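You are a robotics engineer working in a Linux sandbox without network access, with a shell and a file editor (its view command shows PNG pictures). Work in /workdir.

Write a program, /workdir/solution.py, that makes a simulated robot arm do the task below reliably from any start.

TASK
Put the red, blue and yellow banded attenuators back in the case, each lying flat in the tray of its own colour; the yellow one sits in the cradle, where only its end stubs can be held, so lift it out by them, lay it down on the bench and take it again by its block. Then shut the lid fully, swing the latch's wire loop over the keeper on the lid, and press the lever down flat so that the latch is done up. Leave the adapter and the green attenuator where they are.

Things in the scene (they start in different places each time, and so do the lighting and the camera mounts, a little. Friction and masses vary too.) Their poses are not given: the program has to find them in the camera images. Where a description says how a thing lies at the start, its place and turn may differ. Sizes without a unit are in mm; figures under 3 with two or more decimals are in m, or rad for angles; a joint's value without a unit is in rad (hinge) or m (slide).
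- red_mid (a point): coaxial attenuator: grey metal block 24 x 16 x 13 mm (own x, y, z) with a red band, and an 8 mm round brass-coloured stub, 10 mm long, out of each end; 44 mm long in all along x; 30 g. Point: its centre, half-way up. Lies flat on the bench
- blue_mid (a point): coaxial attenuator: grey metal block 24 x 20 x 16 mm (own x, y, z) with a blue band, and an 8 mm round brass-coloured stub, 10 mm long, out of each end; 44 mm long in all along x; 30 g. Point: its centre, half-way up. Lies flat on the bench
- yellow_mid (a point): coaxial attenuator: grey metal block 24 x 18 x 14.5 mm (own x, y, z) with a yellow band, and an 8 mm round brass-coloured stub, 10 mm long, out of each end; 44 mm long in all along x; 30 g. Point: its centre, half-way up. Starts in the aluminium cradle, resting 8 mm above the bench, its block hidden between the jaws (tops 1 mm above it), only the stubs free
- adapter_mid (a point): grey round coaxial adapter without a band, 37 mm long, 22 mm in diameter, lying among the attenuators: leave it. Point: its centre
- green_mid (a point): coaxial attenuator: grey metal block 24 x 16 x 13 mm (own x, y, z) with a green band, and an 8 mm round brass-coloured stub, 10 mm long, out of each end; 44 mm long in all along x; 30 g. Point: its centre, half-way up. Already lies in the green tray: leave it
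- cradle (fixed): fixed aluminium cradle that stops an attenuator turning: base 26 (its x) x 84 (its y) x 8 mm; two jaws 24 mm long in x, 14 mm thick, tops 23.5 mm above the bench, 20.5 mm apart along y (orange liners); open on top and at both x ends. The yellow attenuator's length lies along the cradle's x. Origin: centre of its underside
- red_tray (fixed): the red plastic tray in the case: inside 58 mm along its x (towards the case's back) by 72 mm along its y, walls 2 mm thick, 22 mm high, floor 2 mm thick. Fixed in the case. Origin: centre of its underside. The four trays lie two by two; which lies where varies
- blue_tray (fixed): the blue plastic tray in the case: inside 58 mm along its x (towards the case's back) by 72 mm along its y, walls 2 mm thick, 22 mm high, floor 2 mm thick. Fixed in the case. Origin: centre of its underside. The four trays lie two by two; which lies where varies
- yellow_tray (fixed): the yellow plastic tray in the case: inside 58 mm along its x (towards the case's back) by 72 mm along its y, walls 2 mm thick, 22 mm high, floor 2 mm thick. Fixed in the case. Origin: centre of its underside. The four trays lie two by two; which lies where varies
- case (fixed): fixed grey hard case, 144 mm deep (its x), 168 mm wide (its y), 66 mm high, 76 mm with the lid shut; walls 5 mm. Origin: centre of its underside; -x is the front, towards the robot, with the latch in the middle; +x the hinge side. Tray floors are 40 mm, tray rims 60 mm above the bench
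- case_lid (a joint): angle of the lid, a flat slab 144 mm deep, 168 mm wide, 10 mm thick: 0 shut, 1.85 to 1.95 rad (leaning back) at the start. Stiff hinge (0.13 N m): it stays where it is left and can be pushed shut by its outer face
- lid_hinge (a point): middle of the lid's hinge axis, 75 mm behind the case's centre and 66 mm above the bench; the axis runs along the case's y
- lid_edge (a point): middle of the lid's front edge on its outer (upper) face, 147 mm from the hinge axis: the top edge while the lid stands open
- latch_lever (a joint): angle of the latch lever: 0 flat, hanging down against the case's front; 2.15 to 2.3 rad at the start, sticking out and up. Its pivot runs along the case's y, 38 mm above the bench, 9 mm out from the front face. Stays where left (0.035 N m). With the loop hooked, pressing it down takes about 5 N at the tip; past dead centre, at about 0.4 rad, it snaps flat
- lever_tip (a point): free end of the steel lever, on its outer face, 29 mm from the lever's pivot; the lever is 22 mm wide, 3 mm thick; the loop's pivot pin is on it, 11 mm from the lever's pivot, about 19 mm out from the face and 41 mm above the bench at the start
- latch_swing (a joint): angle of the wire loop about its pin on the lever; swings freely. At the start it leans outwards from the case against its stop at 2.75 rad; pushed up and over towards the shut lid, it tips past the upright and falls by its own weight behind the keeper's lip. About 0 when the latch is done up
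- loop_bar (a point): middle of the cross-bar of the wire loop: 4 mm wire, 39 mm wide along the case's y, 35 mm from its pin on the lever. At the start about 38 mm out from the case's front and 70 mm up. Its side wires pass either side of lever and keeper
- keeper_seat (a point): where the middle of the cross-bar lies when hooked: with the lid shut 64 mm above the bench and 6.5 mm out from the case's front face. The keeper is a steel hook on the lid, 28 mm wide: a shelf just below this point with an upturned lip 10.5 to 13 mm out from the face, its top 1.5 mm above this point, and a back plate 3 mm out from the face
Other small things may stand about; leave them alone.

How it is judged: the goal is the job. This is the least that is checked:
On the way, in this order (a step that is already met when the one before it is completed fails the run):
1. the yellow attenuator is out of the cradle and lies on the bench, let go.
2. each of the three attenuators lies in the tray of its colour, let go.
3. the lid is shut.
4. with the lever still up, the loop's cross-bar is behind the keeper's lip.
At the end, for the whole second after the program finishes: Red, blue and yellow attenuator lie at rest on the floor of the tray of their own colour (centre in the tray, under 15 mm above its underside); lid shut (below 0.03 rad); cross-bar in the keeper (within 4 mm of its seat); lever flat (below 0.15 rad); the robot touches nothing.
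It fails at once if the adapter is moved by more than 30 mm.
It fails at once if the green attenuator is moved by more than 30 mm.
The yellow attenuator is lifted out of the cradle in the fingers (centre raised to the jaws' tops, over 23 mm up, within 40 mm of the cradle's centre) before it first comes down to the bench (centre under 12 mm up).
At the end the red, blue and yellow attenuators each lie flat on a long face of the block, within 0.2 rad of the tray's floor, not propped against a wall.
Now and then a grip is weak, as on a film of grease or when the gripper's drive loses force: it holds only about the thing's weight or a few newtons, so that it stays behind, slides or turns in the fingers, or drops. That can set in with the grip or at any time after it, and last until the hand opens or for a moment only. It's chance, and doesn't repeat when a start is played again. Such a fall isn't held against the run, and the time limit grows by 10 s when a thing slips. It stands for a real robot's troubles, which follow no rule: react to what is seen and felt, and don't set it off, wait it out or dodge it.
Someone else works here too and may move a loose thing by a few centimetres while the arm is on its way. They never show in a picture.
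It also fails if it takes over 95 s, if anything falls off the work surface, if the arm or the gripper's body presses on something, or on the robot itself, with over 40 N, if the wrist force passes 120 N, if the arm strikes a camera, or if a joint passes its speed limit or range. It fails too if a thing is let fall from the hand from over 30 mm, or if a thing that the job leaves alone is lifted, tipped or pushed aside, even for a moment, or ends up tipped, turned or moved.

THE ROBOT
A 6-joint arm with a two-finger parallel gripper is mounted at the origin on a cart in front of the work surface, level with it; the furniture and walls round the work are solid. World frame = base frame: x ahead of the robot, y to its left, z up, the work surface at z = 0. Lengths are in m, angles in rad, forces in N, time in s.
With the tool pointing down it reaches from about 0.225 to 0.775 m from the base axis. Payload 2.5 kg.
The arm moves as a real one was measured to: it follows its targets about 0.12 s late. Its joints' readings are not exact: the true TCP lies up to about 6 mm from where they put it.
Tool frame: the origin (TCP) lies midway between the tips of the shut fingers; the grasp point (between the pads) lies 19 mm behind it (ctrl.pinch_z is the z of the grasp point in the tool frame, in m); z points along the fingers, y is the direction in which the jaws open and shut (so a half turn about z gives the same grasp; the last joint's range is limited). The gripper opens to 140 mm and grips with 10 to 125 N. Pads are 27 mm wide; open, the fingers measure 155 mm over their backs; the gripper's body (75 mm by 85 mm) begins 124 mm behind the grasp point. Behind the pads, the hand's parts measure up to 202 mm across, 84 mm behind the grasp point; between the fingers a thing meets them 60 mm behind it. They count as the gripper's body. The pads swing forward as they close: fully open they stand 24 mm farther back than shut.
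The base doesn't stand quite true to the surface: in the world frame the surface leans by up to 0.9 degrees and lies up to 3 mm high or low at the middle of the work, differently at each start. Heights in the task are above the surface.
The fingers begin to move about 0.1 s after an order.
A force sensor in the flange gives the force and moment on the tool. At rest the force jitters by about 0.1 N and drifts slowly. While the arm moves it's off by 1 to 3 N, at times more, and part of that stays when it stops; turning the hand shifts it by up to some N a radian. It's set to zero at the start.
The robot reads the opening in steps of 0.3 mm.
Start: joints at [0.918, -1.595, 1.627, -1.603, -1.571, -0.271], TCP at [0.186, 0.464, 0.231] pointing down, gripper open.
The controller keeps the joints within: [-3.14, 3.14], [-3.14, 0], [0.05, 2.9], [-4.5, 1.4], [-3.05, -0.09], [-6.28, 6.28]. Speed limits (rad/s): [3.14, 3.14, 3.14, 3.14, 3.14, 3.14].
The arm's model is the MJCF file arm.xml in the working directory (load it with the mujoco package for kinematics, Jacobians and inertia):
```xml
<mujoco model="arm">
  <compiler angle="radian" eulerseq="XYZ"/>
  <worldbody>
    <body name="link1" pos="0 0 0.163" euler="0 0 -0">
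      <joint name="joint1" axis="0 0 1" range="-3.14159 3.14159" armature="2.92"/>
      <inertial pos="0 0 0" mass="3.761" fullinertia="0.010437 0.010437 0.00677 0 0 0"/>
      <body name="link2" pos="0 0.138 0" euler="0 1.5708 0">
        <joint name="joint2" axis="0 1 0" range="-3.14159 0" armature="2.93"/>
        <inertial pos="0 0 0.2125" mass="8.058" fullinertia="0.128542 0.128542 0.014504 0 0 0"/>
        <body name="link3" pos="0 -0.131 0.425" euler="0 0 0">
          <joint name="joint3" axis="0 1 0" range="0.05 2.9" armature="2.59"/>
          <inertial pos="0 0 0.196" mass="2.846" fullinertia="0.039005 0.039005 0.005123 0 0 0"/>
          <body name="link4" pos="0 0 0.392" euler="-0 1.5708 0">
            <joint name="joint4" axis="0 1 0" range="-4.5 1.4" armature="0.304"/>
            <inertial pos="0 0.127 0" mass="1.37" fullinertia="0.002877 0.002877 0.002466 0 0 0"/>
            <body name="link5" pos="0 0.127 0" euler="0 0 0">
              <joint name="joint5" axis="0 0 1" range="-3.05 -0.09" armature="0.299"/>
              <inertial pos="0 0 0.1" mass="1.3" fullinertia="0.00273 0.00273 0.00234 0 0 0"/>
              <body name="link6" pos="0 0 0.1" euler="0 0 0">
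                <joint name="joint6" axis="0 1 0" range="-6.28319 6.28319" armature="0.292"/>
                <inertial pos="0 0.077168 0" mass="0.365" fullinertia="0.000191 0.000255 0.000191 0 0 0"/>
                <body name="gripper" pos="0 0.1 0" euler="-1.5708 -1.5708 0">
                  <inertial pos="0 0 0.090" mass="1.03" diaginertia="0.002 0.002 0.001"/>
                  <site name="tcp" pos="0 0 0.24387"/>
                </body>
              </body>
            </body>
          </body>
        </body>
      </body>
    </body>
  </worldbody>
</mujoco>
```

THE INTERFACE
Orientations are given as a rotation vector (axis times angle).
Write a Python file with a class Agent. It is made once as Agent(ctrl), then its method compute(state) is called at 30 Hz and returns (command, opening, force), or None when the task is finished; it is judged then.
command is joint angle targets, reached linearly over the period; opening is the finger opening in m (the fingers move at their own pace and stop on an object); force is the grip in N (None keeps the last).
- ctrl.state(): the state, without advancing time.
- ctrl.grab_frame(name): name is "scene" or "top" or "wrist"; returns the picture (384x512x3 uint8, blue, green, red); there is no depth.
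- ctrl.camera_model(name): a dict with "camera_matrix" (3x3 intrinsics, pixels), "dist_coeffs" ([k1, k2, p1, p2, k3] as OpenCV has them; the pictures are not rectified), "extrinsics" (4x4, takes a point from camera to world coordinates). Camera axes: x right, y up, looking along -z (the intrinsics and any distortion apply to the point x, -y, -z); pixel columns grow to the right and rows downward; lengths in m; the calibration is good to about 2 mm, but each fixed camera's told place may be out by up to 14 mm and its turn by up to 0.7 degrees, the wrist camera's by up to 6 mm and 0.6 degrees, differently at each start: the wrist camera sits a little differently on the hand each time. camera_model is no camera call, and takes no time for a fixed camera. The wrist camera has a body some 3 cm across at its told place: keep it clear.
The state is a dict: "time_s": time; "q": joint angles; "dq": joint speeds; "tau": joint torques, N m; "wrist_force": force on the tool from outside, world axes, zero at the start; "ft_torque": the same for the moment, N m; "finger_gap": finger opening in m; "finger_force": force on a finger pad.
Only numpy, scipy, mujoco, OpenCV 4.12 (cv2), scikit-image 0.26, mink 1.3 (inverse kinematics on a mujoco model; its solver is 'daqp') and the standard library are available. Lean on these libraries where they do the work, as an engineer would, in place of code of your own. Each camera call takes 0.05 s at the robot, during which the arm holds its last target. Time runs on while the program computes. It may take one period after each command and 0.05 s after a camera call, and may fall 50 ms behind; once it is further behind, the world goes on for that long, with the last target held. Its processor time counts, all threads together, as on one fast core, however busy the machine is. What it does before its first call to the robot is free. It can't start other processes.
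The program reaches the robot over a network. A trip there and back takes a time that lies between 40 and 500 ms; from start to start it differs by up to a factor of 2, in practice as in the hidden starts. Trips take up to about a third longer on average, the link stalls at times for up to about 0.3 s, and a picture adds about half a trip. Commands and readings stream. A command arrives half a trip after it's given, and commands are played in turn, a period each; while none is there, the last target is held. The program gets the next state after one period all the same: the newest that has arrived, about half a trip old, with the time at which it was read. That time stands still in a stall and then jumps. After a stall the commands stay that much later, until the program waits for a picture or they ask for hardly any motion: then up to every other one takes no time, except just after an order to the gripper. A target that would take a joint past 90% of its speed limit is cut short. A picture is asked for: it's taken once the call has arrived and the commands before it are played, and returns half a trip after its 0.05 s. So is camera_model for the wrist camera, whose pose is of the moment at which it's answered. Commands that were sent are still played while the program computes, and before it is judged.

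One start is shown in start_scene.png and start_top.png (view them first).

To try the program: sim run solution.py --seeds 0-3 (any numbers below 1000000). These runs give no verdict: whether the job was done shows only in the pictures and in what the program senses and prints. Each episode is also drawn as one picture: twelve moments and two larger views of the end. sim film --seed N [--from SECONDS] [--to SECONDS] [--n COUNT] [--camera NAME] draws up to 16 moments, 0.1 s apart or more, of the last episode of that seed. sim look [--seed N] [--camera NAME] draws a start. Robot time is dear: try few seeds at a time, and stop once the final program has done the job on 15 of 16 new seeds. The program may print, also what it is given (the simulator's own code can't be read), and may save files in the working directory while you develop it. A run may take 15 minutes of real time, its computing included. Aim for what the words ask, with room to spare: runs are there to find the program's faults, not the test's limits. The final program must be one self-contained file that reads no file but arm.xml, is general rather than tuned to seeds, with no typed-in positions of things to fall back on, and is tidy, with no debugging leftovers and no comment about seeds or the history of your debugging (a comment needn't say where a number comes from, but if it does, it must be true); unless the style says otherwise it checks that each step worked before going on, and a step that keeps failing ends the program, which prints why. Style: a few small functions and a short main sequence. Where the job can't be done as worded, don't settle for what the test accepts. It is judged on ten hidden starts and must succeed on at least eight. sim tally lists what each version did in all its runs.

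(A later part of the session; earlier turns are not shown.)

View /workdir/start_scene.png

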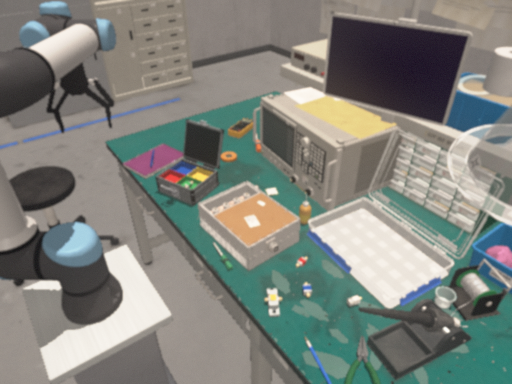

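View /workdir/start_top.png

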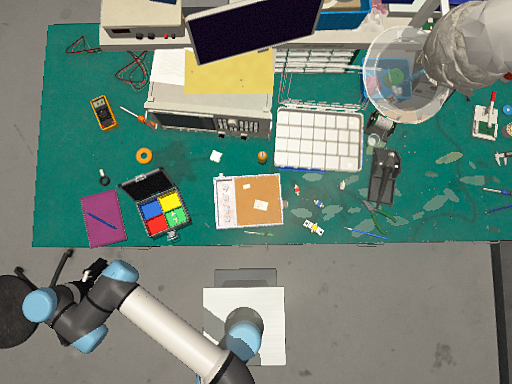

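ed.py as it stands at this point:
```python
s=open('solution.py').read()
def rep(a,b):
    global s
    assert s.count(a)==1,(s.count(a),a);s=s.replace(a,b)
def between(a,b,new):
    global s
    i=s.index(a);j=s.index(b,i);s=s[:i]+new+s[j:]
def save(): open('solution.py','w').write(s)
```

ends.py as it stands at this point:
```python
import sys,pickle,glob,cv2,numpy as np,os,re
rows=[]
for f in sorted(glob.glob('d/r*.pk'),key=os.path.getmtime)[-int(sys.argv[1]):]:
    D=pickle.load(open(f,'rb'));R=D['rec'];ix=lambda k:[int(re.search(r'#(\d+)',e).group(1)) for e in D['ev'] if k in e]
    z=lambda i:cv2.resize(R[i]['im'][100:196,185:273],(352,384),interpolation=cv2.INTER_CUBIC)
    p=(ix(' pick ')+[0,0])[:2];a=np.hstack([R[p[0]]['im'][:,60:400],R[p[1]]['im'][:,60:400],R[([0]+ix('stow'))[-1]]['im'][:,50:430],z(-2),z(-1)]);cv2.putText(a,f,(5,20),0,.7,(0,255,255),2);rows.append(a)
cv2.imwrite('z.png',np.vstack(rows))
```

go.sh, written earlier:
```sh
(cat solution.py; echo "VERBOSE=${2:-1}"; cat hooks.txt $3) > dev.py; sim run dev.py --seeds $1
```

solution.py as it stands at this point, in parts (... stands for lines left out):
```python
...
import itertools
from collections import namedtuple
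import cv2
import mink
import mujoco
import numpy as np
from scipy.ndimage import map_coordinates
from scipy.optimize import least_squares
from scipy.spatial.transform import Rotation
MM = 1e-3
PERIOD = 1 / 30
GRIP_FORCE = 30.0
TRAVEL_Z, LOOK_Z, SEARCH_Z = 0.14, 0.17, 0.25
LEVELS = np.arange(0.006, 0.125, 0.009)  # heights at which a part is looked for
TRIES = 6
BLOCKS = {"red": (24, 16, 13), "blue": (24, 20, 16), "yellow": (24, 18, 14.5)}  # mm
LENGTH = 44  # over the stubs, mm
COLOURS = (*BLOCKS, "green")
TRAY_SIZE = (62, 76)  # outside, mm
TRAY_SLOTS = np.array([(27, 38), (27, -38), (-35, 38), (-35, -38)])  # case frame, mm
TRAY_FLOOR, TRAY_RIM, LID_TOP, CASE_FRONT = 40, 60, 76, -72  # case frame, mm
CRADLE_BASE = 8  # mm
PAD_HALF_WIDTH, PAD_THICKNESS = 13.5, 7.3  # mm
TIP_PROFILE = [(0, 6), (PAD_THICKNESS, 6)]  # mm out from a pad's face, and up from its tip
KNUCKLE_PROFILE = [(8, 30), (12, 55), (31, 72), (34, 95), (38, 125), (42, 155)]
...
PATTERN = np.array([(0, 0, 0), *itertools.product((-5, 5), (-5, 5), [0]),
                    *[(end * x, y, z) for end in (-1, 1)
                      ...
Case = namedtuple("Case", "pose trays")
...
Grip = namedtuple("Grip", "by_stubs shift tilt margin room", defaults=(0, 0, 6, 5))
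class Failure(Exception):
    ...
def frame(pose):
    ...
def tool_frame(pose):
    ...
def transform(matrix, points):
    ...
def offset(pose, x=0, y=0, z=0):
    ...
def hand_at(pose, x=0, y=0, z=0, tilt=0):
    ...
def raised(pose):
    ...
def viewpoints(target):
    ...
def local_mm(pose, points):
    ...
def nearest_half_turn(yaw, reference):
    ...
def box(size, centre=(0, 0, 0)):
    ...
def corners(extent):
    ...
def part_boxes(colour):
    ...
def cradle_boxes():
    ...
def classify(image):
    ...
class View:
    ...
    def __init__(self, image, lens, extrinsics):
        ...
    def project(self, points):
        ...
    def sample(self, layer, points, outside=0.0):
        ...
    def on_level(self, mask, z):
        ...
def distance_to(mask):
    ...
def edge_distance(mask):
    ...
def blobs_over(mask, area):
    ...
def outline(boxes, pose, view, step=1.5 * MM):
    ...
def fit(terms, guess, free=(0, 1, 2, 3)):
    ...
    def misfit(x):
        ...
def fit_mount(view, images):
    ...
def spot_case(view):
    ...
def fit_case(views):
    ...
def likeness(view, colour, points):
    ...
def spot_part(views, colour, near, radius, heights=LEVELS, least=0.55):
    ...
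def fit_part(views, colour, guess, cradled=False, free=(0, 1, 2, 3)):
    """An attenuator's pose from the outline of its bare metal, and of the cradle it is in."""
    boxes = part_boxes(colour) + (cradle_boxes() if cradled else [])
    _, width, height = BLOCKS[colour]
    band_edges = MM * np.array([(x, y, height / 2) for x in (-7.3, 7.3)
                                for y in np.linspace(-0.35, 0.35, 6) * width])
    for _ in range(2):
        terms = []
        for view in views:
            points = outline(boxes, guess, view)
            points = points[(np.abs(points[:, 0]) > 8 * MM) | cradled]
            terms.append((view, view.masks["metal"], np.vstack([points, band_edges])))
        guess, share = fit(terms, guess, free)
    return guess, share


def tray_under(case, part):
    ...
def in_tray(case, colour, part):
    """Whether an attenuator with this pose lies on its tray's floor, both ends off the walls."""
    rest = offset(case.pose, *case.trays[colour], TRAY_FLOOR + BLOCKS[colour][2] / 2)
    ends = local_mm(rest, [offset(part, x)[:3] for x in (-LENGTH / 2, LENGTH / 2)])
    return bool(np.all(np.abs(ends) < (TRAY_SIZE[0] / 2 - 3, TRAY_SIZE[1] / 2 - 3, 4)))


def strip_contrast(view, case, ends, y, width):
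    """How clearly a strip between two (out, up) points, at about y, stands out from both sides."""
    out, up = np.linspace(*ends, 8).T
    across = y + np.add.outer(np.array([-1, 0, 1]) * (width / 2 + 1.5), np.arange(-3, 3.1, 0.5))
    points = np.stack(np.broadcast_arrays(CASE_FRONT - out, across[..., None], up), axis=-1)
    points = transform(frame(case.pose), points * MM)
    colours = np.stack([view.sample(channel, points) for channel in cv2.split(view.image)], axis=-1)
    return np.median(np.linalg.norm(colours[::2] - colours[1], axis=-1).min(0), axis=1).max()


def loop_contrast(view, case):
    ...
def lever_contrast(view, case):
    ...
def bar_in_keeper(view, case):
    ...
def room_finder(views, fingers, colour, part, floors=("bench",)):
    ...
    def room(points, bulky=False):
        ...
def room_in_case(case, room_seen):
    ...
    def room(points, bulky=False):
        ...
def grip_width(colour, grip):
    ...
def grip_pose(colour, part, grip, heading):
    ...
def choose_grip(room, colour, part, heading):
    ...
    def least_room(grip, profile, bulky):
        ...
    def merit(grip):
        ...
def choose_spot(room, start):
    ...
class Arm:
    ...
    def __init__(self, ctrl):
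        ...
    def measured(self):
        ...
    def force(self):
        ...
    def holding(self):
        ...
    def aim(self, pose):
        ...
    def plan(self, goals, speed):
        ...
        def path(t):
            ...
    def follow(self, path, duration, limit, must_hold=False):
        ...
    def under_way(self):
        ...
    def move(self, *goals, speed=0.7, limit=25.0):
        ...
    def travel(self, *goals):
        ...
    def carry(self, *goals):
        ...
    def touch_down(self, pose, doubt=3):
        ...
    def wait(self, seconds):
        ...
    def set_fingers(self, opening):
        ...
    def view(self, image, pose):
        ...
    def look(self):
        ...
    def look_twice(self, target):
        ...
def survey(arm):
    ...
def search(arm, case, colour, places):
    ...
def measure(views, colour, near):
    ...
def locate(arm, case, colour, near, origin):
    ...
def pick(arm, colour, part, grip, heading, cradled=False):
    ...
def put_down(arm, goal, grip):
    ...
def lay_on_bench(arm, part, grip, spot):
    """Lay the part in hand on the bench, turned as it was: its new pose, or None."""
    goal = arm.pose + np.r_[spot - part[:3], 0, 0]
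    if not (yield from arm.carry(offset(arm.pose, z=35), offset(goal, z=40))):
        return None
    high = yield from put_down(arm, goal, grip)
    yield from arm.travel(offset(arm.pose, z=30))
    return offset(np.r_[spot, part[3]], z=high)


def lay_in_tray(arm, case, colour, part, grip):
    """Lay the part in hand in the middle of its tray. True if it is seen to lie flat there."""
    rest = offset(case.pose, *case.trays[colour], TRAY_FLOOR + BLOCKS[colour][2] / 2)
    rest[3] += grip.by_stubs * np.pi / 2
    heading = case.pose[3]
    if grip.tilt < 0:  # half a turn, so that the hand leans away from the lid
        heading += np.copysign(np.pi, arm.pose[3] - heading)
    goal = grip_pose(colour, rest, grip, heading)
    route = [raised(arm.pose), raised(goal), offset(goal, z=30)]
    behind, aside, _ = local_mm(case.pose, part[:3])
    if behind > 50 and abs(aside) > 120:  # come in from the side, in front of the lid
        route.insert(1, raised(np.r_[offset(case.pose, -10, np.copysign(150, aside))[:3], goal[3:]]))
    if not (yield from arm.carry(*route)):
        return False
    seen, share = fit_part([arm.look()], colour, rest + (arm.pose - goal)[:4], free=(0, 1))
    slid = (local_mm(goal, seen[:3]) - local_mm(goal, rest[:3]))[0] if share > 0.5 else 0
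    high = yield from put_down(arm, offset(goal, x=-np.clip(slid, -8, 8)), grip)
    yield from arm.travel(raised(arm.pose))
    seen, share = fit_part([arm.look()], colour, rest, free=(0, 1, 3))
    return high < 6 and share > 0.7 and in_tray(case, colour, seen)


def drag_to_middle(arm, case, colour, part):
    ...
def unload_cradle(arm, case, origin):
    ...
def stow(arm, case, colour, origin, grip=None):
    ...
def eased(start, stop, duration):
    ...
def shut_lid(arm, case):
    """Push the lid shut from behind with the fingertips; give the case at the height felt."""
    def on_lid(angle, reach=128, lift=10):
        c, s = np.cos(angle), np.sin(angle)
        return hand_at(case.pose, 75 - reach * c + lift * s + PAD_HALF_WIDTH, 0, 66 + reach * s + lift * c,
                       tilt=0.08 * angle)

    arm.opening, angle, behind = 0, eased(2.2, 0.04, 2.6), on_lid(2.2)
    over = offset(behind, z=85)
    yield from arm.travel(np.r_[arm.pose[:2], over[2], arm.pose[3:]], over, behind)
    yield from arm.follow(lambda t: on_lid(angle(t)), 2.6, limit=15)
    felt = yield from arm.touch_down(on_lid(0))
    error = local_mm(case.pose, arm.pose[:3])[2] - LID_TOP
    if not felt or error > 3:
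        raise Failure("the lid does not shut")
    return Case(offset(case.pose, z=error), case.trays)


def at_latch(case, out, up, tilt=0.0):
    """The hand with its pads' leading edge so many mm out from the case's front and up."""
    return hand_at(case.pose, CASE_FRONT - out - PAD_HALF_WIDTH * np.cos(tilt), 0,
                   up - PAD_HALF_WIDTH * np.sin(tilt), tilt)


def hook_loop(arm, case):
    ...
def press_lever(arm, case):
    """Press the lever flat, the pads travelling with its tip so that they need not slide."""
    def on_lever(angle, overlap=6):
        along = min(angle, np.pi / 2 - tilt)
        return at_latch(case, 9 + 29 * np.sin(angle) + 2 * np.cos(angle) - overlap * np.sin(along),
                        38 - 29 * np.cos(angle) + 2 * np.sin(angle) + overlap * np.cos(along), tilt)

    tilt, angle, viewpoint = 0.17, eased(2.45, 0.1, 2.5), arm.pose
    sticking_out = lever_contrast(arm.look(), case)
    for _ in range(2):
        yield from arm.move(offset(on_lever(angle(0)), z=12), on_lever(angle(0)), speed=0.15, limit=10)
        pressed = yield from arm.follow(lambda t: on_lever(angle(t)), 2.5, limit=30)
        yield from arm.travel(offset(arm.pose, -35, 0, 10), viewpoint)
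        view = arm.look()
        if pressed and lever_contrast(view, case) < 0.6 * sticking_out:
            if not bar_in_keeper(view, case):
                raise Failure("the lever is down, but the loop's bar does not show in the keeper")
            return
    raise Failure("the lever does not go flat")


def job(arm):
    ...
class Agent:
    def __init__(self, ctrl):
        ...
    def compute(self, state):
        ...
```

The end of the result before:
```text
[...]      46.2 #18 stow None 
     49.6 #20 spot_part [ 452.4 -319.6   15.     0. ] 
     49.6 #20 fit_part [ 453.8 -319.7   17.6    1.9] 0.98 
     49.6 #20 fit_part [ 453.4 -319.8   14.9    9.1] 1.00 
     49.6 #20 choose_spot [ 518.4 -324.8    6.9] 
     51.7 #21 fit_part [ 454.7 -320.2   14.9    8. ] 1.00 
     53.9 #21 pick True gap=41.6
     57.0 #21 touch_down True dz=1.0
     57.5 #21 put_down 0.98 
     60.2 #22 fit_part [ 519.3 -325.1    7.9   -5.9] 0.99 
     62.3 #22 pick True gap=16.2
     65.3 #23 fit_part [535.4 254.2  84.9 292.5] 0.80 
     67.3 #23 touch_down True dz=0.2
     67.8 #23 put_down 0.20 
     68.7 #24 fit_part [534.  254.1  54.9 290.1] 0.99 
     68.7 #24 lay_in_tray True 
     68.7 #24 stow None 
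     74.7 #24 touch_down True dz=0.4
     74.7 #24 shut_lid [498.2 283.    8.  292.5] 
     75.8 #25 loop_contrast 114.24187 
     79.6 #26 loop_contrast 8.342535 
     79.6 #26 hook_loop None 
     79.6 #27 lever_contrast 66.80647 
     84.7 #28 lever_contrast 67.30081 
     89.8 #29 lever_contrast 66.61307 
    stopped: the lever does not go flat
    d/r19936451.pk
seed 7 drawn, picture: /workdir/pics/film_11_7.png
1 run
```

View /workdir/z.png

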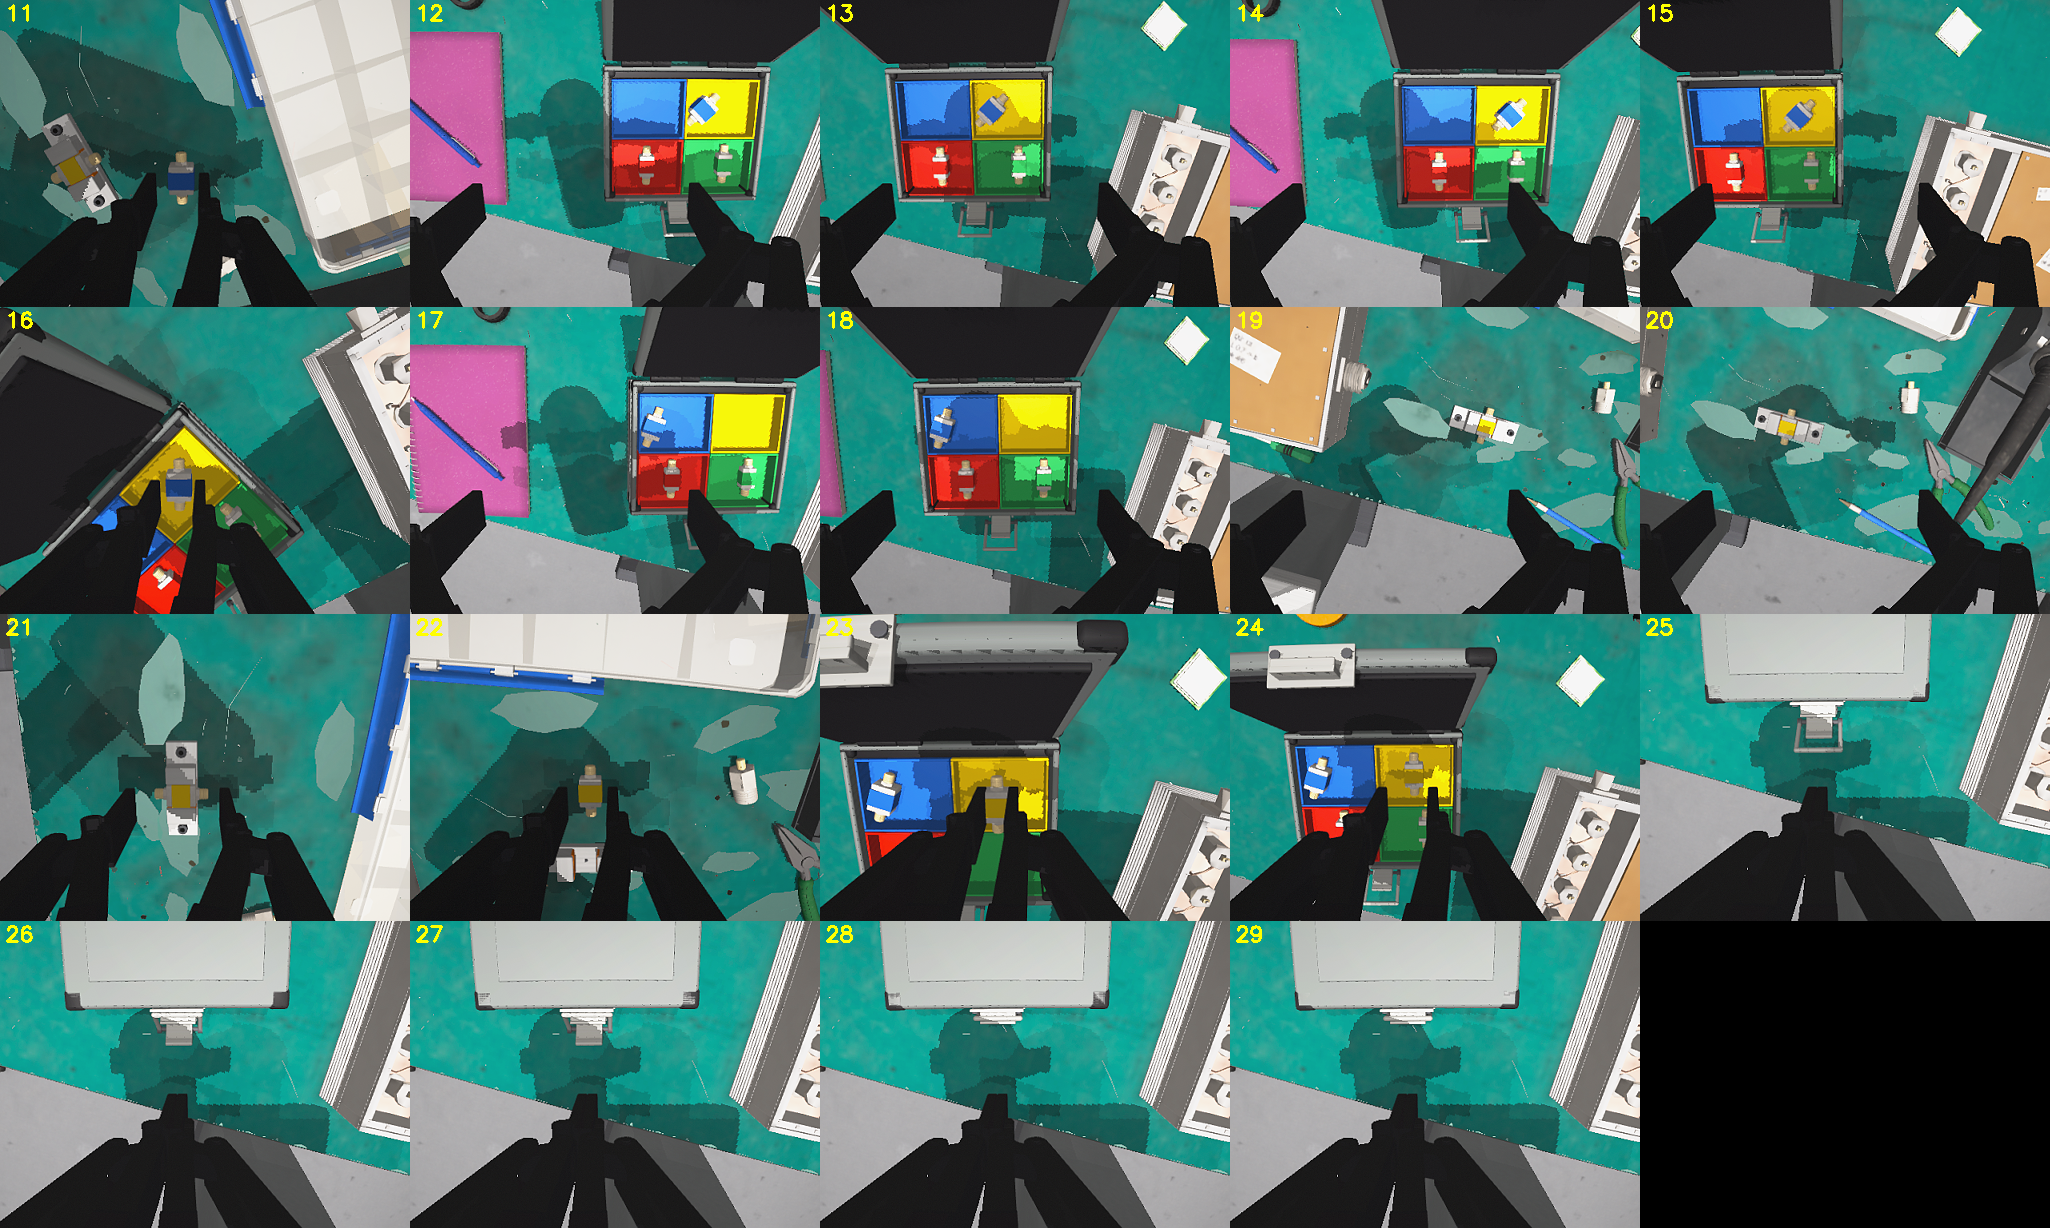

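```bash
cd /workdir; python - <<'E'
from ed import *
between('def strip_contrast','# ------','''def latch_points(case, out, y, up):
    """World points so many mm out from the case's front, along it and up; the arrays broadcast."""
    return transform(frame(case.pose), MM * np.stack(np.broadcast_arrays(CASE_FRONT - out, y, up), axis=-1))


def strip_contrast(view, case, ends, y, width):
    """How clearly a metal strip between two (out, up) points, at about y, stands out from both sides."""
    out, up = np.linspace(*ends, 8).T
    across = y + np.add.outer(np.array([-1, 0, 1]) * (width / 2 + 1.5), np.arange(-3, 3.1, 0.5))
    points = latch_points(case, out, across[..., None], up)
    colours = np.stack([view.sample(channel, points) for channel in cv2.split(view.image)], axis=-1)
    contrast = np.linalg.norm(colours[::2] - colours[1], axis=-1).min(0)
    return np.median(contrast * view.sample(view.masks["metal"], points[1]), axis=1).max()


def loop_contrast(view, case):
    """How clearly the loop's side wires show where they stand while it leans outwards."""
    return min(strip_contrast(view, case, [(28, 54), (34, 64)], y, 4) for y in (-19, 19))


def lever_contrast(view, case):
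    """How clearly the lever shows where it sticks out beyond the keeper."""
    return strip_contrast(view, case, [(21, 14), (25, 14)], 0, 22)


def bar_in_keeper(view, case):
    """Whether the cross-bar's ends show on both sides of the keeper's shelf."""
    ends = latch_points(case, np.arange(6, 10), np.array([[-17.5], [17.5]]), 64)
    return view.sample(view.masks["metal"], ends).mean(1).min() > 0.4


''')
rep('return offset(np.r_[spot, part[3]], z=high)','return offset(np.r_[spot, part[3]], z=high) if high < 5 else None')
rep('arm.travel(offset(arm.pose, z=30))','arm.travel(raised(arm.pose))')
between('    felt = yield','def at_latch','''    for _ in range(2):
        felt = yield from arm.touch_down(on_lid(0))
        error = local_mm(case.pose, arm.pose[:3])[2] - LID_TOP
        if felt and error < 2.8:
            return Case(offset(case.pose, z=error), case.trays)
    raise Failure("the lid does not shut")


''')
save()
E
cat > a6.py <<'E'
import pickle,glob,re
from solution import *
arr=lambda e:np.array(re.search(r'\[(.*?)\]',e).group(1).split(),float)/1000
for f in sorted(glob.glob('d/r*.pk')):
    D=pickle.load(open(f,'rb'));e=[e for e in D['ev'] if 'shut_lid' in e]
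    if e:
        c=Case(arr(e[0]),0);i=int(re.search(r'#(\d+)',e[0]).group(1))
        print(f,[(int(loop_contrast(v,c)),int(lever_contrast(v,c)),bool(bar_in_keeper(v,c))) for v in[View(r['im'],r['lens'],r['E']) for r in D['rec'][i+1:]]])
E
python a6.py
cat > inj3.txt <<'E'
_cg=choose_grip;_forced=[Grip(False,-6,-.25,3),Grip(True,3,.25,3)]
def choose_grip(*a): return _forced.pop(0) if _forced else _cg(*a)
E
sh go.sh 6 1 inj3.txt; python ends.py 1
```

View /workdir/z.png

```text
d/r17110818.pk [(221, 164, False), (243, 123, False), (0, 1, False), (0, 0, True)]
d/r17799455.pk [(97, 32, False), (0, 44, True), (0, 0, True), (0, 0, True)]
d/r18244725.pk [(107, 97, False), (0, 97, True), (0, 97, True), (0, 0, True)]
d/r18435640.pk [(172, 117, False), (0, 103, True), (0, 103, True), (0, 0, True)]
d/r18925353.pk [(159, 106, False), (0, 111, True), (0, 104, True), (0, 0, True)]
d/r19067001.pk [(139, 160, False), (0, 151, True), (0, 145, True), (0, 0, True)]
d/r19936451.pk [(114, 66, False), (0, 62, True), (0, 61, True), (0, 2, True), (0, 2, True)]
seed 6: ran (73.55 s, 0.69 s of it while the program computed)
  peaks (forces smoothed over 0.04 s; joint_speed as a share of its limit): {'wrist_N': 18.43, 'joint_speed': 0.73}
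  printed:
      0.0 #0 spot_part [ 508.1 -403.9   15.   349.1] 
      0.0 #0 spot_part [ 566.9 -282.6   15.  1047.2] 
      0.0 #0 spot_part [ 382.1 -329.6   15.  2792.5] 
      3.1 #3 fit_mount [ 0.3 -1.2  6.4] [0 0 0] 
      3.1 #3 fit_case [466.6 368.5   7.  350.4] 
      6.3 #5 spot_part [ 503.1 -402.1    6.   349.1] 
      6.3 #5 fit_part [ 504.7 -400.7   10.9  356.7] 1.00 
      7.7 #6 fit_part [ 505.6 -401.5   10.9  343.9] 0.96 
      9.5 #6 pick True gap=14.0
     14.4 #7 fit_part [446.7 320.9  83.5 350.4] 0.85 
     16.7 #7 touch_down True dz=-0.7
     17.2 #7 put_down -0.66 
     18.2 #8 fit_part [446.6 320.4  53.5 341.7] 0.97 
     18.2 #8 lay_in_tray True 
     18.2 #8 stow None 
     23.3 #10 spot_part [ 563.5 -278.8   15.  1221.7] 
     23.3 #10 fit_part [ 562.5 -277.6   11.4 1148.4] 1.00 
     25.2 #11 fit_part [ 563.9 -278.4   11.4 1145.8] 0.99 
     27.1 #11 pick True gap=41.6
     30.2 #12 fit_part [ 505.2  342.2   85.  1921.2] 0.98 
     32.4 #12 touch_down True dz=-1.1
     32.7 #12 put_down -1.08 
     33.6 #13 fit_part [ 504.2  342.    55.  1934.8] 0.99 
     33.6 #13 lay_in_tray True 
     33.6 #13 stow None 
     36.7 #15 spot_part [ 378.9 -323.3   24.  2792.5] 
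     36.7 #15 fit_part [ 379.  -323.7   21.4 2824.8] 0.97 
     36.7 #15 fit_part [ 378.6 -323.9   19.7 2825.4] 1.00 
     36.7 #15 choose_spot [ 443.6 -338.9   11.7] 
     38.4 #16 fit_part [ 379.5 -324.9   19.7 2822.6] 1.00 
     40.5 #16 pick True gap=41.6
     43.6 #16 touch_down True dz=-0.2
     44.1 #16 put_down -0.16 
     47.0 #17 fit_part [ 444.4 -339.5   11.6 2817.6] 0.99 
     49.1 #17 pick True gap=16.2
     52.8 #18 fit_part [479.3 413.3  84.3 350.4] 0.86 
     54.8 #18 touch_down True dz=-0.4
     55.2 #18 put_down -0.43 
     56.1 #19 fit_part [478.2 413.4  54.3 350.4] 0.99 
     56.1 #19 lay_in_tray True 
     56.1 #19 stow None 
     62.0 #19 touch_down True dz=0.1
     62.0 #19 shut_lid [466.6 368.5   7.1 350.4] 
     63.0 #20 loop_contrast 183.71248 
     66.7 #21 loop_contrast 0.0 
     66.7 #21 hook_loop None 
     66.7 #22 lever_contrast 142.97702 
     72.1 #23 lever_contrast 0.0 
     72.1 #23 bar_in_keeper True 
     72.1 #23 press_lever None 
    done: attenuators in their trays, lid shut, latch done up
    d/r20161268.pk
seed 6 drawn, picture: /workdir/pics/film_12_6.png
1 run
```

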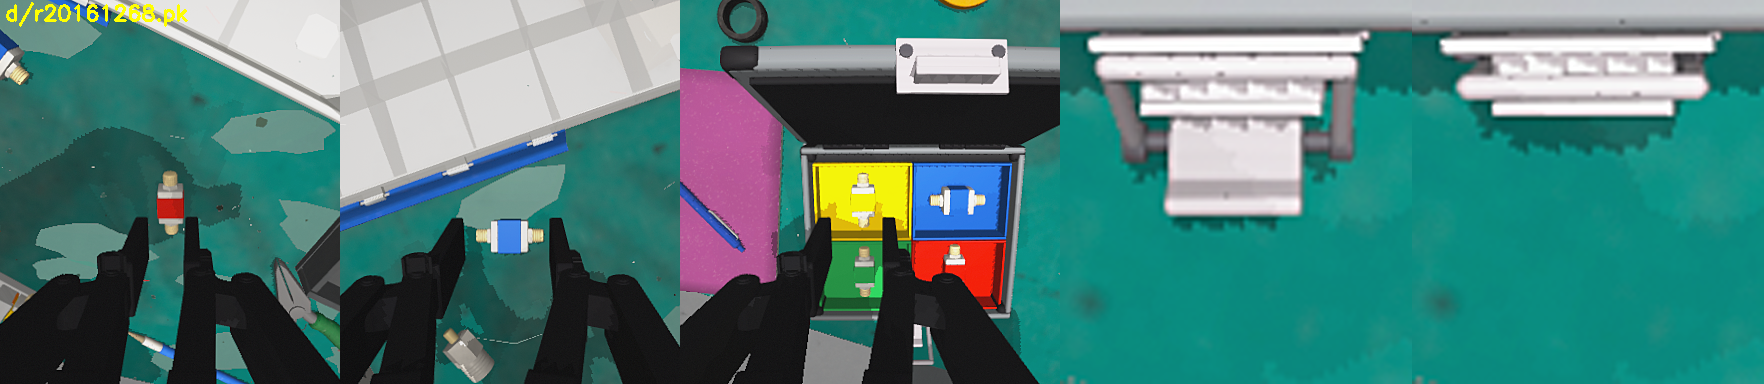

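```bash
cd /workdir; sed -n 1,50p solution.py; sed -n '/-- the arm/,$p' solution.py; wc -l solution.py; awk 'length>112{print FNR": "length}' solution.py
```

```text
"""Put three attenuators in their trays, shut the case and do up its latch.

The top camera says roughly where things are; outline models fitted to pairs of wrist
pictures say exactly. A thing's pose is (x, y, z, yaw); the hand's has a forward tilt as well.
Everything that moves the arm is a generator that yields once per control period.
"""
import itertools
from collections import namedtuple

import cv2
import mink
import mujoco
import numpy as np
from scipy.ndimage import map_coordinates
from scipy.optimize import least_squares
from scipy.spatial.transform import Rotation

MM = 1e-3
PERIOD = 1 / 30
GRIP_FORCE = 30.0
TRAVEL_Z, LOOK_Z, SEARCH_Z = 0.14, 0.17, 0.25
LEVELS = np.arange(0.006, 0.125, 0.009)  # heights at which a part is looked for
TRIES = 6

BLOCKS = {"red": (24, 16, 13), "blue": (24, 20, 16), "yellow": (24, 18, 14.5)}  # mm
LENGTH = 44  # over the stubs, mm
COLOURS = (*BLOCKS, "green")
TRAY_SIZE = (62, 76)  # outside, mm
TRAY_SLOTS = np.array([(27, 38), (27, -38), (-35, 38), (-35, -38)])  # case frame, mm
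TRAY_FLOOR, TRAY_RIM, LID_TOP, CASE_FRONT = 40, 60, 76, -72  # case frame, mm
CRADLE_BASE = 8  # mm
PAD_HALF_WIDTH, PAD_THICKNESS = 13.5, 7.3  # mm
TIP_PROFILE = [(0, 6), (PAD_THICKNESS, 6)]  # mm out from a pad's face, and up from its tip
KNUCKLE_PROFILE = [(8, 30), (12, 55), (31, 72), (34, 95), (38, 125), (42, 155)]
# Probe points about the middle of an attenuator's top, mm: its band, its two ends, clear of it.
PATTERN = np.array([(0, 0, 0), *itertools.product((-5, 5), (-5, 5), [0]),
                    *[(end * x, y, z) for end in (-1, 1)
                      for x, y, z in ((10, 5.5, 0), (10, -5.5, 0), (9.5, 0, 0), (15, 0, -4), (19, 0, -4))],
                    *itertools.product((-19, 19), (-10, 10), [-6]), *itertools.product((-27, 27), (-3, 3), [-6])])

Case = namedtuple("Case", "pose trays")
# Shift along the pads, opening margin per side and room left round the pads in mm; tilt in rad.
Grip = namedtuple("Grip", "by_stubs shift tilt margin room", defaults=(0, 0, 6, 5))


class Failure(Exception):
    """A step did not work and cannot be made to."""


# ---------------------------------------------------------------- geometry
# ---------------------------------------------------------------- the arm

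class Arm:
    """Cartesian moves, the gripper and the wrist camera."""

    def __init__(self, ctrl):
        self.model = mink.Configuration(mujoco.MjModel.from_xml_path("arm.xml"))
        self.task = mink.FrameTask("tcp", "site", position_cost=1.0, orientation_cost=1.0)
        self.ctrl, self.state = ctrl, ctrl.state()
        self.joints, self.opening = np.array(self.state["q"]), 0.14
        tool = self.measured()
        self.pose = np.r_[tool[:3, 3], np.arctan2(tool[1, 0], tool[0, 0]), 0]
        self.lens = ctrl.camera_model("wrist")
        self.mount = np.linalg.inv(tool) @ self.lens["extrinsics"]
        self.fingers = None  # the pixels that the open fingers hide
        self.last_held = None  # where a part was last in the fingers, or reached for

    def measured(self):
        self.model.update(np.array(self.state["q"]))
        return self.model.get_transform_frame_to_world("tcp", "site").as_matrix()

    def force(self):
        return np.array(self.state["wrist_force"])

    def holding(self):
        return self.state["finger_gap"] > 5 * MM

    def aim(self, pose):
        self.model.update(self.joints)
        self.task.set_target(mink.SE3.from_matrix(tool_frame(pose)))
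        for _ in range(3):
            step = mink.solve_ik(self.model, [self.task], 1.0, "daqp", damping=1e-6)
            self.model.integrate_inplace(step, 1.0)
        self.pose, self.joints = pose, self.model.q.copy()

    def plan(self, goals, speed):
        """Overlapping minimum-jerk legs through the goals: the pose by time, and the duration."""
        start, legs = self.pose, np.diff([self.pose, *goals], axis=0)
        lengths, turns = np.linalg.norm(legs[:, :3], axis=1), np.abs(legs[:, 3:]).sum(1)
        times = np.max([1.875 * lengths / speed, 2 * lengths + 0.75 * turns,
                        np.sqrt(2.5 * lengths + 0.3 * turns) + 0.1], axis=0)
        begins = np.r_[0, np.cumsum(times[:-1] - 0.4 * np.minimum(times[:-1], times[1:]))]

        def path(t):
            u = np.clip((t - begins) / times, 0, 1)
            return start + u ** 3 * (10 - 15 * u + 6 * u * u) @ legs
        return path, begins[-1] + times[-1]

    def follow(self, path, duration, limit, must_hold=False):
        """Run a path and come to rest. False if a force above the limit, or a lost part, stopped it."""
        zero, tick = self.force(), 0
        while tick * PERIOD < duration or (tick * PERIOD < duration + 1.5 and self.under_way()):
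            tick += 1
            self.aim(path(min(tick * PERIOD, duration)))
            yield
            if np.linalg.norm(self.force() - zero) > limit or (must_hold and not self.holding()):
                self.aim(np.r_[self.measured()[:3, 3], self.pose[3:]])
                yield from self.wait(0.3)
                return False
        return True

    def under_way(self):
        return np.abs(self.joints - self.state["q"]).max() > 1e-3

    def move(self, *goals, speed=0.7, limit=25.0):
        return (yield from self.follow(*self.plan(goals, speed), limit))

    def travel(self, *goals):
        if not (yield from self.move(*goals)):
            raise Failure("the hand ran into something")

    def carry(self, *goals):
        """Move with a part in hand. False, after braking and rising, if it is lost on the way."""
        (path, duration), t, rate = self.plan(goals, 0.55), 0, 1
        while t < duration and rate > 0:
            t += rate * PERIOD
            self.aim(path(t))
            yield
            if self.holding():
                self.last_held = self.measured()[:3, 3]
            else:
                rate -= 0.15
        yield from self.follow(lambda t: self.pose, 0, np.inf)
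        if self.holding():
            return True
        yield from self.move(raised(self.pose))
        return False

    def touch_down(self, pose, doubt=3):
        """Lower the hand until it feels support, within doubt mm of the pose. False if it feels none."""
        start, must_hold = offset(pose, z=doubt), self.holding()
        if not (yield from self.follow(*self.plan([start], 0.07), 6, must_hold)):
            return True
        return not (yield from self.follow(lambda t: offset(start, z=-7 * t), (2 * doubt + 2) / 7, 2, must_hold))

    def wait(self, seconds):
        for _ in range(round(seconds / PERIOD)):
            yield

    def set_fingers(self, opening):
        """Move the fingers gently to an opening, or until a part stops them."""
        self.opening = last = self.state["finger_gap"]
        since = None
        for _ in range(round(2 / PERIOD)):
            self.opening += np.clip(opening - self.opening, -1.5 * MM, 1.5 * MM)
            yield
            now, gap = self.state["time_s"], self.state["finger_gap"]
            if abs(gap - last) > 0.4 * MM:
                last, since = gap, now
            if abs(gap - opening) < MM or (since is not None and now - since > 0.15):
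                break
        self.opening = opening

    def view(self, image, pose):
        return View(image, self.lens, tool_frame(pose) @ self.mount)

    def look(self):
        return self.view(self.ctrl.grab_frame("wrist"), self.pose)

    def look_twice(self, target):
        """Views of a place from its left and from its right, the fingers out of the way."""
        self.opening, views = 0.14, []
        for pose in viewpoints(target):
            yield from self.travel(pose)
            views.append(self.look())
        return views


# ---------------------------------------------------------------- the attenuators

def survey(arm):
    """Calibrate the wrist camera; give the case exactly and the attenuators roughly."""
    lens = arm.ctrl.camera_model("top")
    zoom = np.array([[3, 0, 1], [0, 3, 1], [0, 0, 1]])
    image = cv2.resize(arm.ctrl.grab_frame("top"), None, fx=3, fy=3, interpolation=cv2.INTER_CUBIC)
    top = View(image, {**lens, "camera_matrix": zoom @ lens["camera_matrix"]}, lens["extrinsics"])
    rough = spot_case(top)
    places = {colour: spot_part([top], colour, np.zeros(2), 0.775, [0.015], least=0.2) for colour in BLOCKS}
    seen = [place for place in places.values() if place is not None]
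    if not seen:
        raise Failure("the top camera shows no attenuator")
    first = View(arm.ctrl.grab_frame("wrist"), arm.lens, arm.mount)
    images = [view.image for view in (yield from arm.look_twice(rough.pose))]
    correction, arm.fingers = fit_mount(first, images)
    arm.mount = correction @ arm.mount
    case = fit_case([arm.view(image, pose) for image, pose in zip(images, viewpoints(rough.pose))])
    return case, {c: np.mean(seen, axis=0) if place is None else place for c, place in places.items()}


def search(arm, case, colour, places):
    """Look for an attenuator from high above each place in turn."""
    for place in places:
        goal = np.r_[place[:2], SEARCH_Z, case.pose[3], 0]
        yield from arm.travel(np.r_[arm.pose[:2], goal[2:]], offset(goal, x=-40))
        found = spot_part([arm.look()], colour, place, 0.3, LEVELS[::3], least=0.65)
        if found is not None:
            return found
    raise Failure(f"the {colour} attenuator is nowhere to be seen")


def measure(views, colour, near):
    """An attenuator's pose from two views and whether it is in the cradle, or None."""
    top = spot_part(views[::-1], colour, near, 0.15)
    if top is None:
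        return None
    guess = offset(top, z=-BLOCKS[colour][2] / 2)
    part, share = fit_part(views, colour, guess)
    if colour == "yellow":
        with_cradle, cradle_share = fit_part(views, colour, guess, cradled=True)
        if cradle_share > 0.7 and np.linalg.norm(with_cradle[:2] - guess[:2]) < 10 * MM:
            return with_cradle, True
    return (part, False) if share > 0.55 else None


def locate(arm, case, colour, near, origin):
    """Find an attenuator: its pose, whether it is in the cradle, and the room around it."""
    for _ in range(3):
        views = yield from arm.look_twice(np.r_[near[:3], case.pose[3]])
        found = measure(views, colour, near)
        if found is None:
            near = yield from search(arm, case, colour, [near, (origin + case.pose) / 2, case.pose, origin])
        elif tray_under(case, found[0]):
            return *found, room_in_case(case, room_finder(views, arm.fingers, colour, found[0], COLOURS))
        else:
            return *found, room_finder(views, arm.fingers, colour, found[0])
    raise Failure(f"the {colour} attenuator's pose cannot be made out")


def pick(arm, colour, part, grip, heading, cradled=False):
    """Close the fingers on a part, after a last look at it. False if that did not work."""
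    goal, width = grip_pose(colour, part, grip, heading), grip_width(colour, grip)
    arm.opening = opening = (width + 2 * grip.margin) * MM
    arm.last_held = part[:3]
    clear = yield from arm.move(offset(goal, z=100), offset(goal, z=30), limit=15)
    seen, share = fit_part([arm.look()], colour, part, cradled, free=(0, 1, 3))
    if clear and share > 0.5 and np.linalg.norm(seen[:2] - part[:2]) < 5 * MM:
        goal = grip_pose(colour, seen, grip, goal[3])
        if not (yield from arm.move(goal, speed=0.055 if grip.room > 3 else 0.025, limit=5)):
            yield from arm.move(offset(arm.pose, z=2))
        if arm.pose[2] < goal[2] + 5 * MM:
            yield from arm.set_fingers(0)
            sizes = [LENGTH] if grip.by_stubs else BLOCKS[colour][1:]
            if any(-4 < arm.state["finger_gap"] / MM - size < 1.5 for size in sizes):
                return True
            yield from arm.set_fingers(opening)
    yield from arm.move(raised(arm.pose))
    return False


def put_down(arm, goal, grip):
    """Lower the part until it rests and let go. Gives how many mm above the goal that was."""
    yield from arm.touch_down(goal)
    yield from arm.set_fingers(arm.state["finger_gap"] + (8 if grip.by_stubs else 14) * MM)
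    return (arm.pose[2] - goal[2]) / MM


def lay_on_bench(arm, part, grip, spot):
    """Lay the part in hand on the bench, turned as it was: its new pose, or None."""
    goal = arm.pose + np.r_[spot - part[:3], 0, 0]
    if not (yield from arm.carry(offset(arm.pose, z=35), offset(goal, z=40))):
        return None
    high = yield from put_down(arm, goal, grip)
    yield from arm.travel(raised(arm.pose))
    return offset(np.r_[spot, part[3]], z=high) if high < 5 else None


def lay_in_tray(arm, case, colour, part, grip):
    """Lay the part in hand in the middle of its tray. True if it is seen to lie flat there."""
    rest = offset(case.pose, *case.trays[colour], TRAY_FLOOR + BLOCKS[colour][2] / 2)
    rest[3] += grip.by_stubs * np.pi / 2
    heading = case.pose[3]
    if grip.tilt < 0:  # half a turn, so that the hand leans away from the lid
        heading += np.copysign(np.pi, arm.pose[3] - heading)
    goal = grip_pose(colour, rest, grip, heading)
    route = [raised(arm.pose), raised(goal), offset(goal, z=30)]
    behind, aside, _ = local_mm(case.pose, part[:3])
    if behind > 50 and abs(aside) > 120:  # come in from the side, in front of the lid
        route.insert(1, raised(np.r_[offset(case.pose, -10, np.copysign(150, aside))[:3], goal[3:]]))
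    if not (yield from arm.carry(*route)):
        return False
    seen, share = fit_part([arm.look()], colour, rest + (arm.pose - goal)[:4], free=(0, 1))
    slid = (local_mm(goal, seen[:3]) - local_mm(goal, rest[:3]))[0] if share > 0.5 else 0
    high = yield from put_down(arm, offset(goal, x=-np.clip(slid, -8, 8)), grip)
    yield from arm.travel(raised(arm.pose))
    seen, share = fit_part([arm.look()], colour, rest, free=(0, 1, 3))
    return high < 6 and share > 0.7 and in_tray(case, colour, seen)


def drag_to_middle(arm, case, colour, part):
    """Press the shut fingertips on a part that fell into a tray and draw it off the walls."""
    tray = offset(case.pose, *case.trays[tray_under(case, part)])
    x, y, z = local_mm(tray, part[:3])
    on_top = hand_at(tray, np.clip(x, -13, 13), np.clip(y, -26, 26), z + BLOCKS[colour][2] / 2 + 2)
    arm.opening = 0
    yield from arm.travel(offset(on_top, z=70), offset(on_top, z=25))
    yield from arm.set_fingers(0)
    if (yield from arm.touch_down(on_top, doubt=8)):
        yield from arm.move(offset(arm.pose, z=-0.4))
        yield from arm.move(np.r_[tray[:2], arm.pose[2:]], speed=0.04, limit=15)
    yield from arm.move(raised(arm.pose))


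def unload_cradle(arm, case, origin):
    """Get the yellow attenuator onto the bench: its pose, and a grip if one is known to have room."""
    near, level, heading = origin, None, case.pose[3]
    for _ in range(TRIES):
        part, cradled, room = yield from locate(arm, case, "yellow", near, origin)
        if level is None:
            level = part[2] - CRADLE_BASE * MM
        if not cradled and part[2] < level + 4 * MM:
            return part, None
        grip = Grip(by_stubs=True, margin=9) if cradled else choose_grip(room, "yellow", part, heading)
        spot = choose_spot(room, np.r_[part[:2], level])
        if (yield from pick(arm, "yellow", part, grip, heading, cradled)):
            part = yield from lay_on_bench(arm, part, grip, spot)
            if part is not None:
                return part, Grip(by_stubs=False)
        print("the yellow attenuator is not laid down yet: looking for it again")
        near = arm.last_held
    raise Failure("the yellow attenuator could not be taken out of the cradle")


def stow(arm, case, colour, origin, grip=None):
    """Get an attenuator into its tray from wherever it comes to lie; with a grip, try that first."""
    part, heading = origin, case.pose[3]
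    for _ in range(TRIES):
        if grip is None:
            part, _, room = yield from locate(arm, case, colour, part, origin)
            if in_tray(case, colour, part):
                return
            grip, tray = choose_grip(room, colour, part, heading), tray_under(case, part)
            if tray == "green" and grip.room < 1:
                raise Failure(f"the {colour} attenuator fell where it cannot be had without moving the green")
            if tray and (grip.room < 1 or (tray == colour and local_mm(case.pose, part[:3])[2] < TRAY_RIM - 3)):
                yield from drag_to_middle(arm, case, colour, part)
                grip = None
                continue
        if (yield from pick(arm, colour, part, grip, heading)):
            if (yield from lay_in_tray(arm, case, colour, part, grip)):
                return
        print(f"the {colour} attenuator is not in its tray yet: looking for it again")
        part, grip = arm.last_held, None
    raise Failure(f"the {colour} attenuator could not be put in its tray")


# ---------------------------------------------------------------- lid and latch

def eased(start, stop, duration):
    return lambda t: start + (stop - start) * (1 - np.cos(np.pi * t / duration)) / 2


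def shut_lid(arm, case):
    """Push the lid shut from behind with the fingertips; give the case at the height felt."""
    def on_lid(angle, reach=128, lift=10):
        c, s = np.cos(angle), np.sin(angle)
        return hand_at(case.pose, 75 - reach * c + lift * s + PAD_HALF_WIDTH, 0, 66 + reach * s + lift * c,
                       tilt=0.08 * angle)

    arm.opening, angle, behind = 0, eased(2.2, 0.04, 2.6), on_lid(2.2)
    over = offset(behind, z=85)
    yield from arm.travel(np.r_[arm.pose[:2], over[2], arm.pose[3:]], over, behind)
    yield from arm.follow(lambda t: on_lid(angle(t)), 2.6, limit=15)
    for _ in range(2):
        felt = yield from arm.touch_down(on_lid(0))
        error = local_mm(case.pose, arm.pose[:3])[2] - LID_TOP
        if felt and error < 2.8:
            return Case(offset(case.pose, z=error), case.trays)
    raise Failure("the lid does not shut")


def at_latch(case, out, up, tilt=0.0):
    """The hand with its pads' leading edge so many mm out from the case's front and up."""
    return hand_at(case.pose, CASE_FRONT - out - PAD_HALF_WIDTH * np.cos(tilt), 0,
                   up - PAD_HALF_WIDTH * np.sin(tilt), tilt)


def hook_loop(arm, case):
    """Sweep the loop up and over. The pads lean back: upright, their friction would jam it."""
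    tilt, viewpoint = 0.3, at_latch(case, 62, 90)
    yield from arm.travel(at_latch(case, -20, 100), viewpoint)
    leaning_out = loop_contrast(arm.look(), case)
    for _ in range(3):
        yield from arm.move(at_latch(case, 58, 50, tilt), speed=0.2, limit=10)
        yield from arm.move(at_latch(case, 30, 68, tilt), at_latch(case, 12, 71, tilt), speed=0.06, limit=8)
        yield from arm.travel(offset(arm.pose, -10, 0, 22), viewpoint)
        if loop_contrast(arm.look(), case) < 0.5 * leaning_out:
            return
    raise Failure("the loop does not go over the keeper")


def press_lever(arm, case):
    """Press the lever flat, the pads travelling with its tip so that they need not slide."""
    def on_lever(angle, overlap=6):
        along = min(angle, np.pi / 2 - tilt)
        return at_latch(case, 9 + 29 * np.sin(angle) + 2 * np.cos(angle) - overlap * np.sin(along),
                        38 - 29 * np.cos(angle) + 2 * np.sin(angle) + overlap * np.cos(along), tilt)

    tilt, angle, viewpoint = 0.17, eased(2.45, 0.1, 2.5), arm.pose
    sticking_out = lever_contrast(arm.look(), case)
    for _ in range(2):
        yield from arm.move(offset(on_lever(angle(0)), z=12), on_lever(angle(0)), speed=0.15, limit=10)
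        pressed = yield from arm.follow(lambda t: on_lever(angle(t)), 2.5, limit=30)
        yield from arm.travel(offset(arm.pose, -35, 0, 10), viewpoint)
        view = arm.look()
        if pressed and lever_contrast(view, case) < 0.6 * sticking_out:
            if not bar_in_keeper(view, case):
                raise Failure("the lever is down, but the loop's bar does not show in the keeper")
            return
    raise Failure("the lever does not go flat")


def job(arm):
    case, places = yield from survey(arm)
    yield from stow(arm, case, "red", places["red"])
    yield from stow(arm, case, "blue", places["blue"])
    yellow, grip = yield from unload_cradle(arm, case, places["yellow"])
    yield from stow(arm, case, "yellow", yellow, grip)
    case = yield from shut_lid(arm, case)
    yield from hook_loop(arm, case)
    yield from press_lever(arm, case)
    print("done: attenuators in their trays, lid shut, latch done up")


class Agent:
    def __init__(self, ctrl):
        self.arm = Arm(ctrl)
        self.steps = job(self.arm)

    def compute(self, state):
        self.arm.state = state
        try:
            next(self.steps)
        except StopIteration:
            return None
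        except Failure as failure:
            print(f"stopped: {failure}")
            return None
        return self.arm.joints, self.arm.opening, GRIP_FORCE
810 solution.py
39: 114
506: 113
```

```bash
cd /workdir; python - <<'E'
from ed import *
rep("[-6]), *itertools.product((-27","[-6]),\n                    *itertools.product((-27")
rep('''        return not (yield from self.follow(lambda t: offset(start, z=-7 * t), (2 * doubt + 2) / 7, 2, must_hold))''',
'''        duration = (2 * doubt + 2) / CREEP
        return not (yield from self.follow(lambda t: offset(start, z=-CREEP * t), duration, 2, must_hold))''')
rep('GRIP_FORCE = 30.0\n','GRIP_FORCE = 30.0\nCREEP = 7  # mm/s while feeling for contact\n')
rep('CRADLE_BASE = 8  # mm\n','''HINGE_X, HINGE_Z = 75, 66  # case frame, mm
PIVOT_OUT, PIVOT_UP, LEVER_LENGTH = 9, 38, 29  # mm
CRADLE_BASE = 8  # mm
''')
rep('''75 - reach * c + lift * s + PAD_HALF_WIDTH, 0, 66 + reach * s + lift * c,
                       tilt''','''HINGE_X - reach * c + lift * s + PAD_HALF_WIDTH, 0,
                       HINGE_Z + reach * s + lift * c, tilt''')
between('    def on_lever','    tilt, angle, viewpoint','''    def on_lever(angle, overlap=6, lift=2):
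        c, s, along = np.cos(angle), np.sin(angle), min(angle, np.pi / 2 - tilt)
        return at_latch(case, PIVOT_OUT + LEVER_LENGTH * s + lift * c - overlap * np.sin(along),
                        PIVOT_UP - LEVER_LENGTH * c + lift * s + overlap * np.cos(along), tilt)

''')
rep('''    yield from arm.touch_down(goal)
''','''    yield from arm.touch_down(goal)
    if arm.holding() and arm.pose[2] > goal[2] + 6 * MM:  # make sure of a contact that came early
        yield from arm.touch_down(goal)
''')
save()
E
sim run solution.py --seeds 100-103
```

```text
seed 100: ran (70.15 s, 0.78 s of it while the program computed)
  peaks (forces smoothed over 0.04 s; joint_speed as a share of its limit): {'wrist_N': 16.03, 'joint_speed': 0.73}
  printed:
    done: attenuators in their trays, lid shut, latch done up
seed 101: ran (71.75 s, 0.93 s of it while the program computed)
  peaks (forces smoothed over 0.04 s; joint_speed as a share of its limit): {'wrist_N': 29.97, 'joint_speed': 0.73}
  printed:
    done: attenuators in their trays, lid shut, latch done up
seed 102: ran (71.03 s, 0.8 s of it while the program computed)
  peaks (forces smoothed over 0.04 s; joint_speed as a share of its limit): {'wrist_N': 17.85, 'joint_speed': 0.73}; upsets: ['red was moved 26 mm at 4.7 s']
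  printed:
    done: attenuators in their trays, lid shut, latch done up
seed 103: ran (67.08 s, 1.02 s of it while the program computed)
  peaks (forces smoothed over 0.04 s; joint_speed as a share of its limit): {'wrist_N': 16.08, 'joint_speed': 0.73}; upsets: ['red was moved 18 mm at 4.4 s']
  printed:
    done: attenuators in their trays, lid shut, latch done up
seed 100 drawn, picture: /workdir/pics/film_16_100.png
seed 101 drawn, picture: /workdir/pics/film_16_101.png
seed 102 drawn, picture: /workdir/pics/film_16_102.png
seed 103 drawn, picture: /workdir/pics/film_16_103.png
4 run
```

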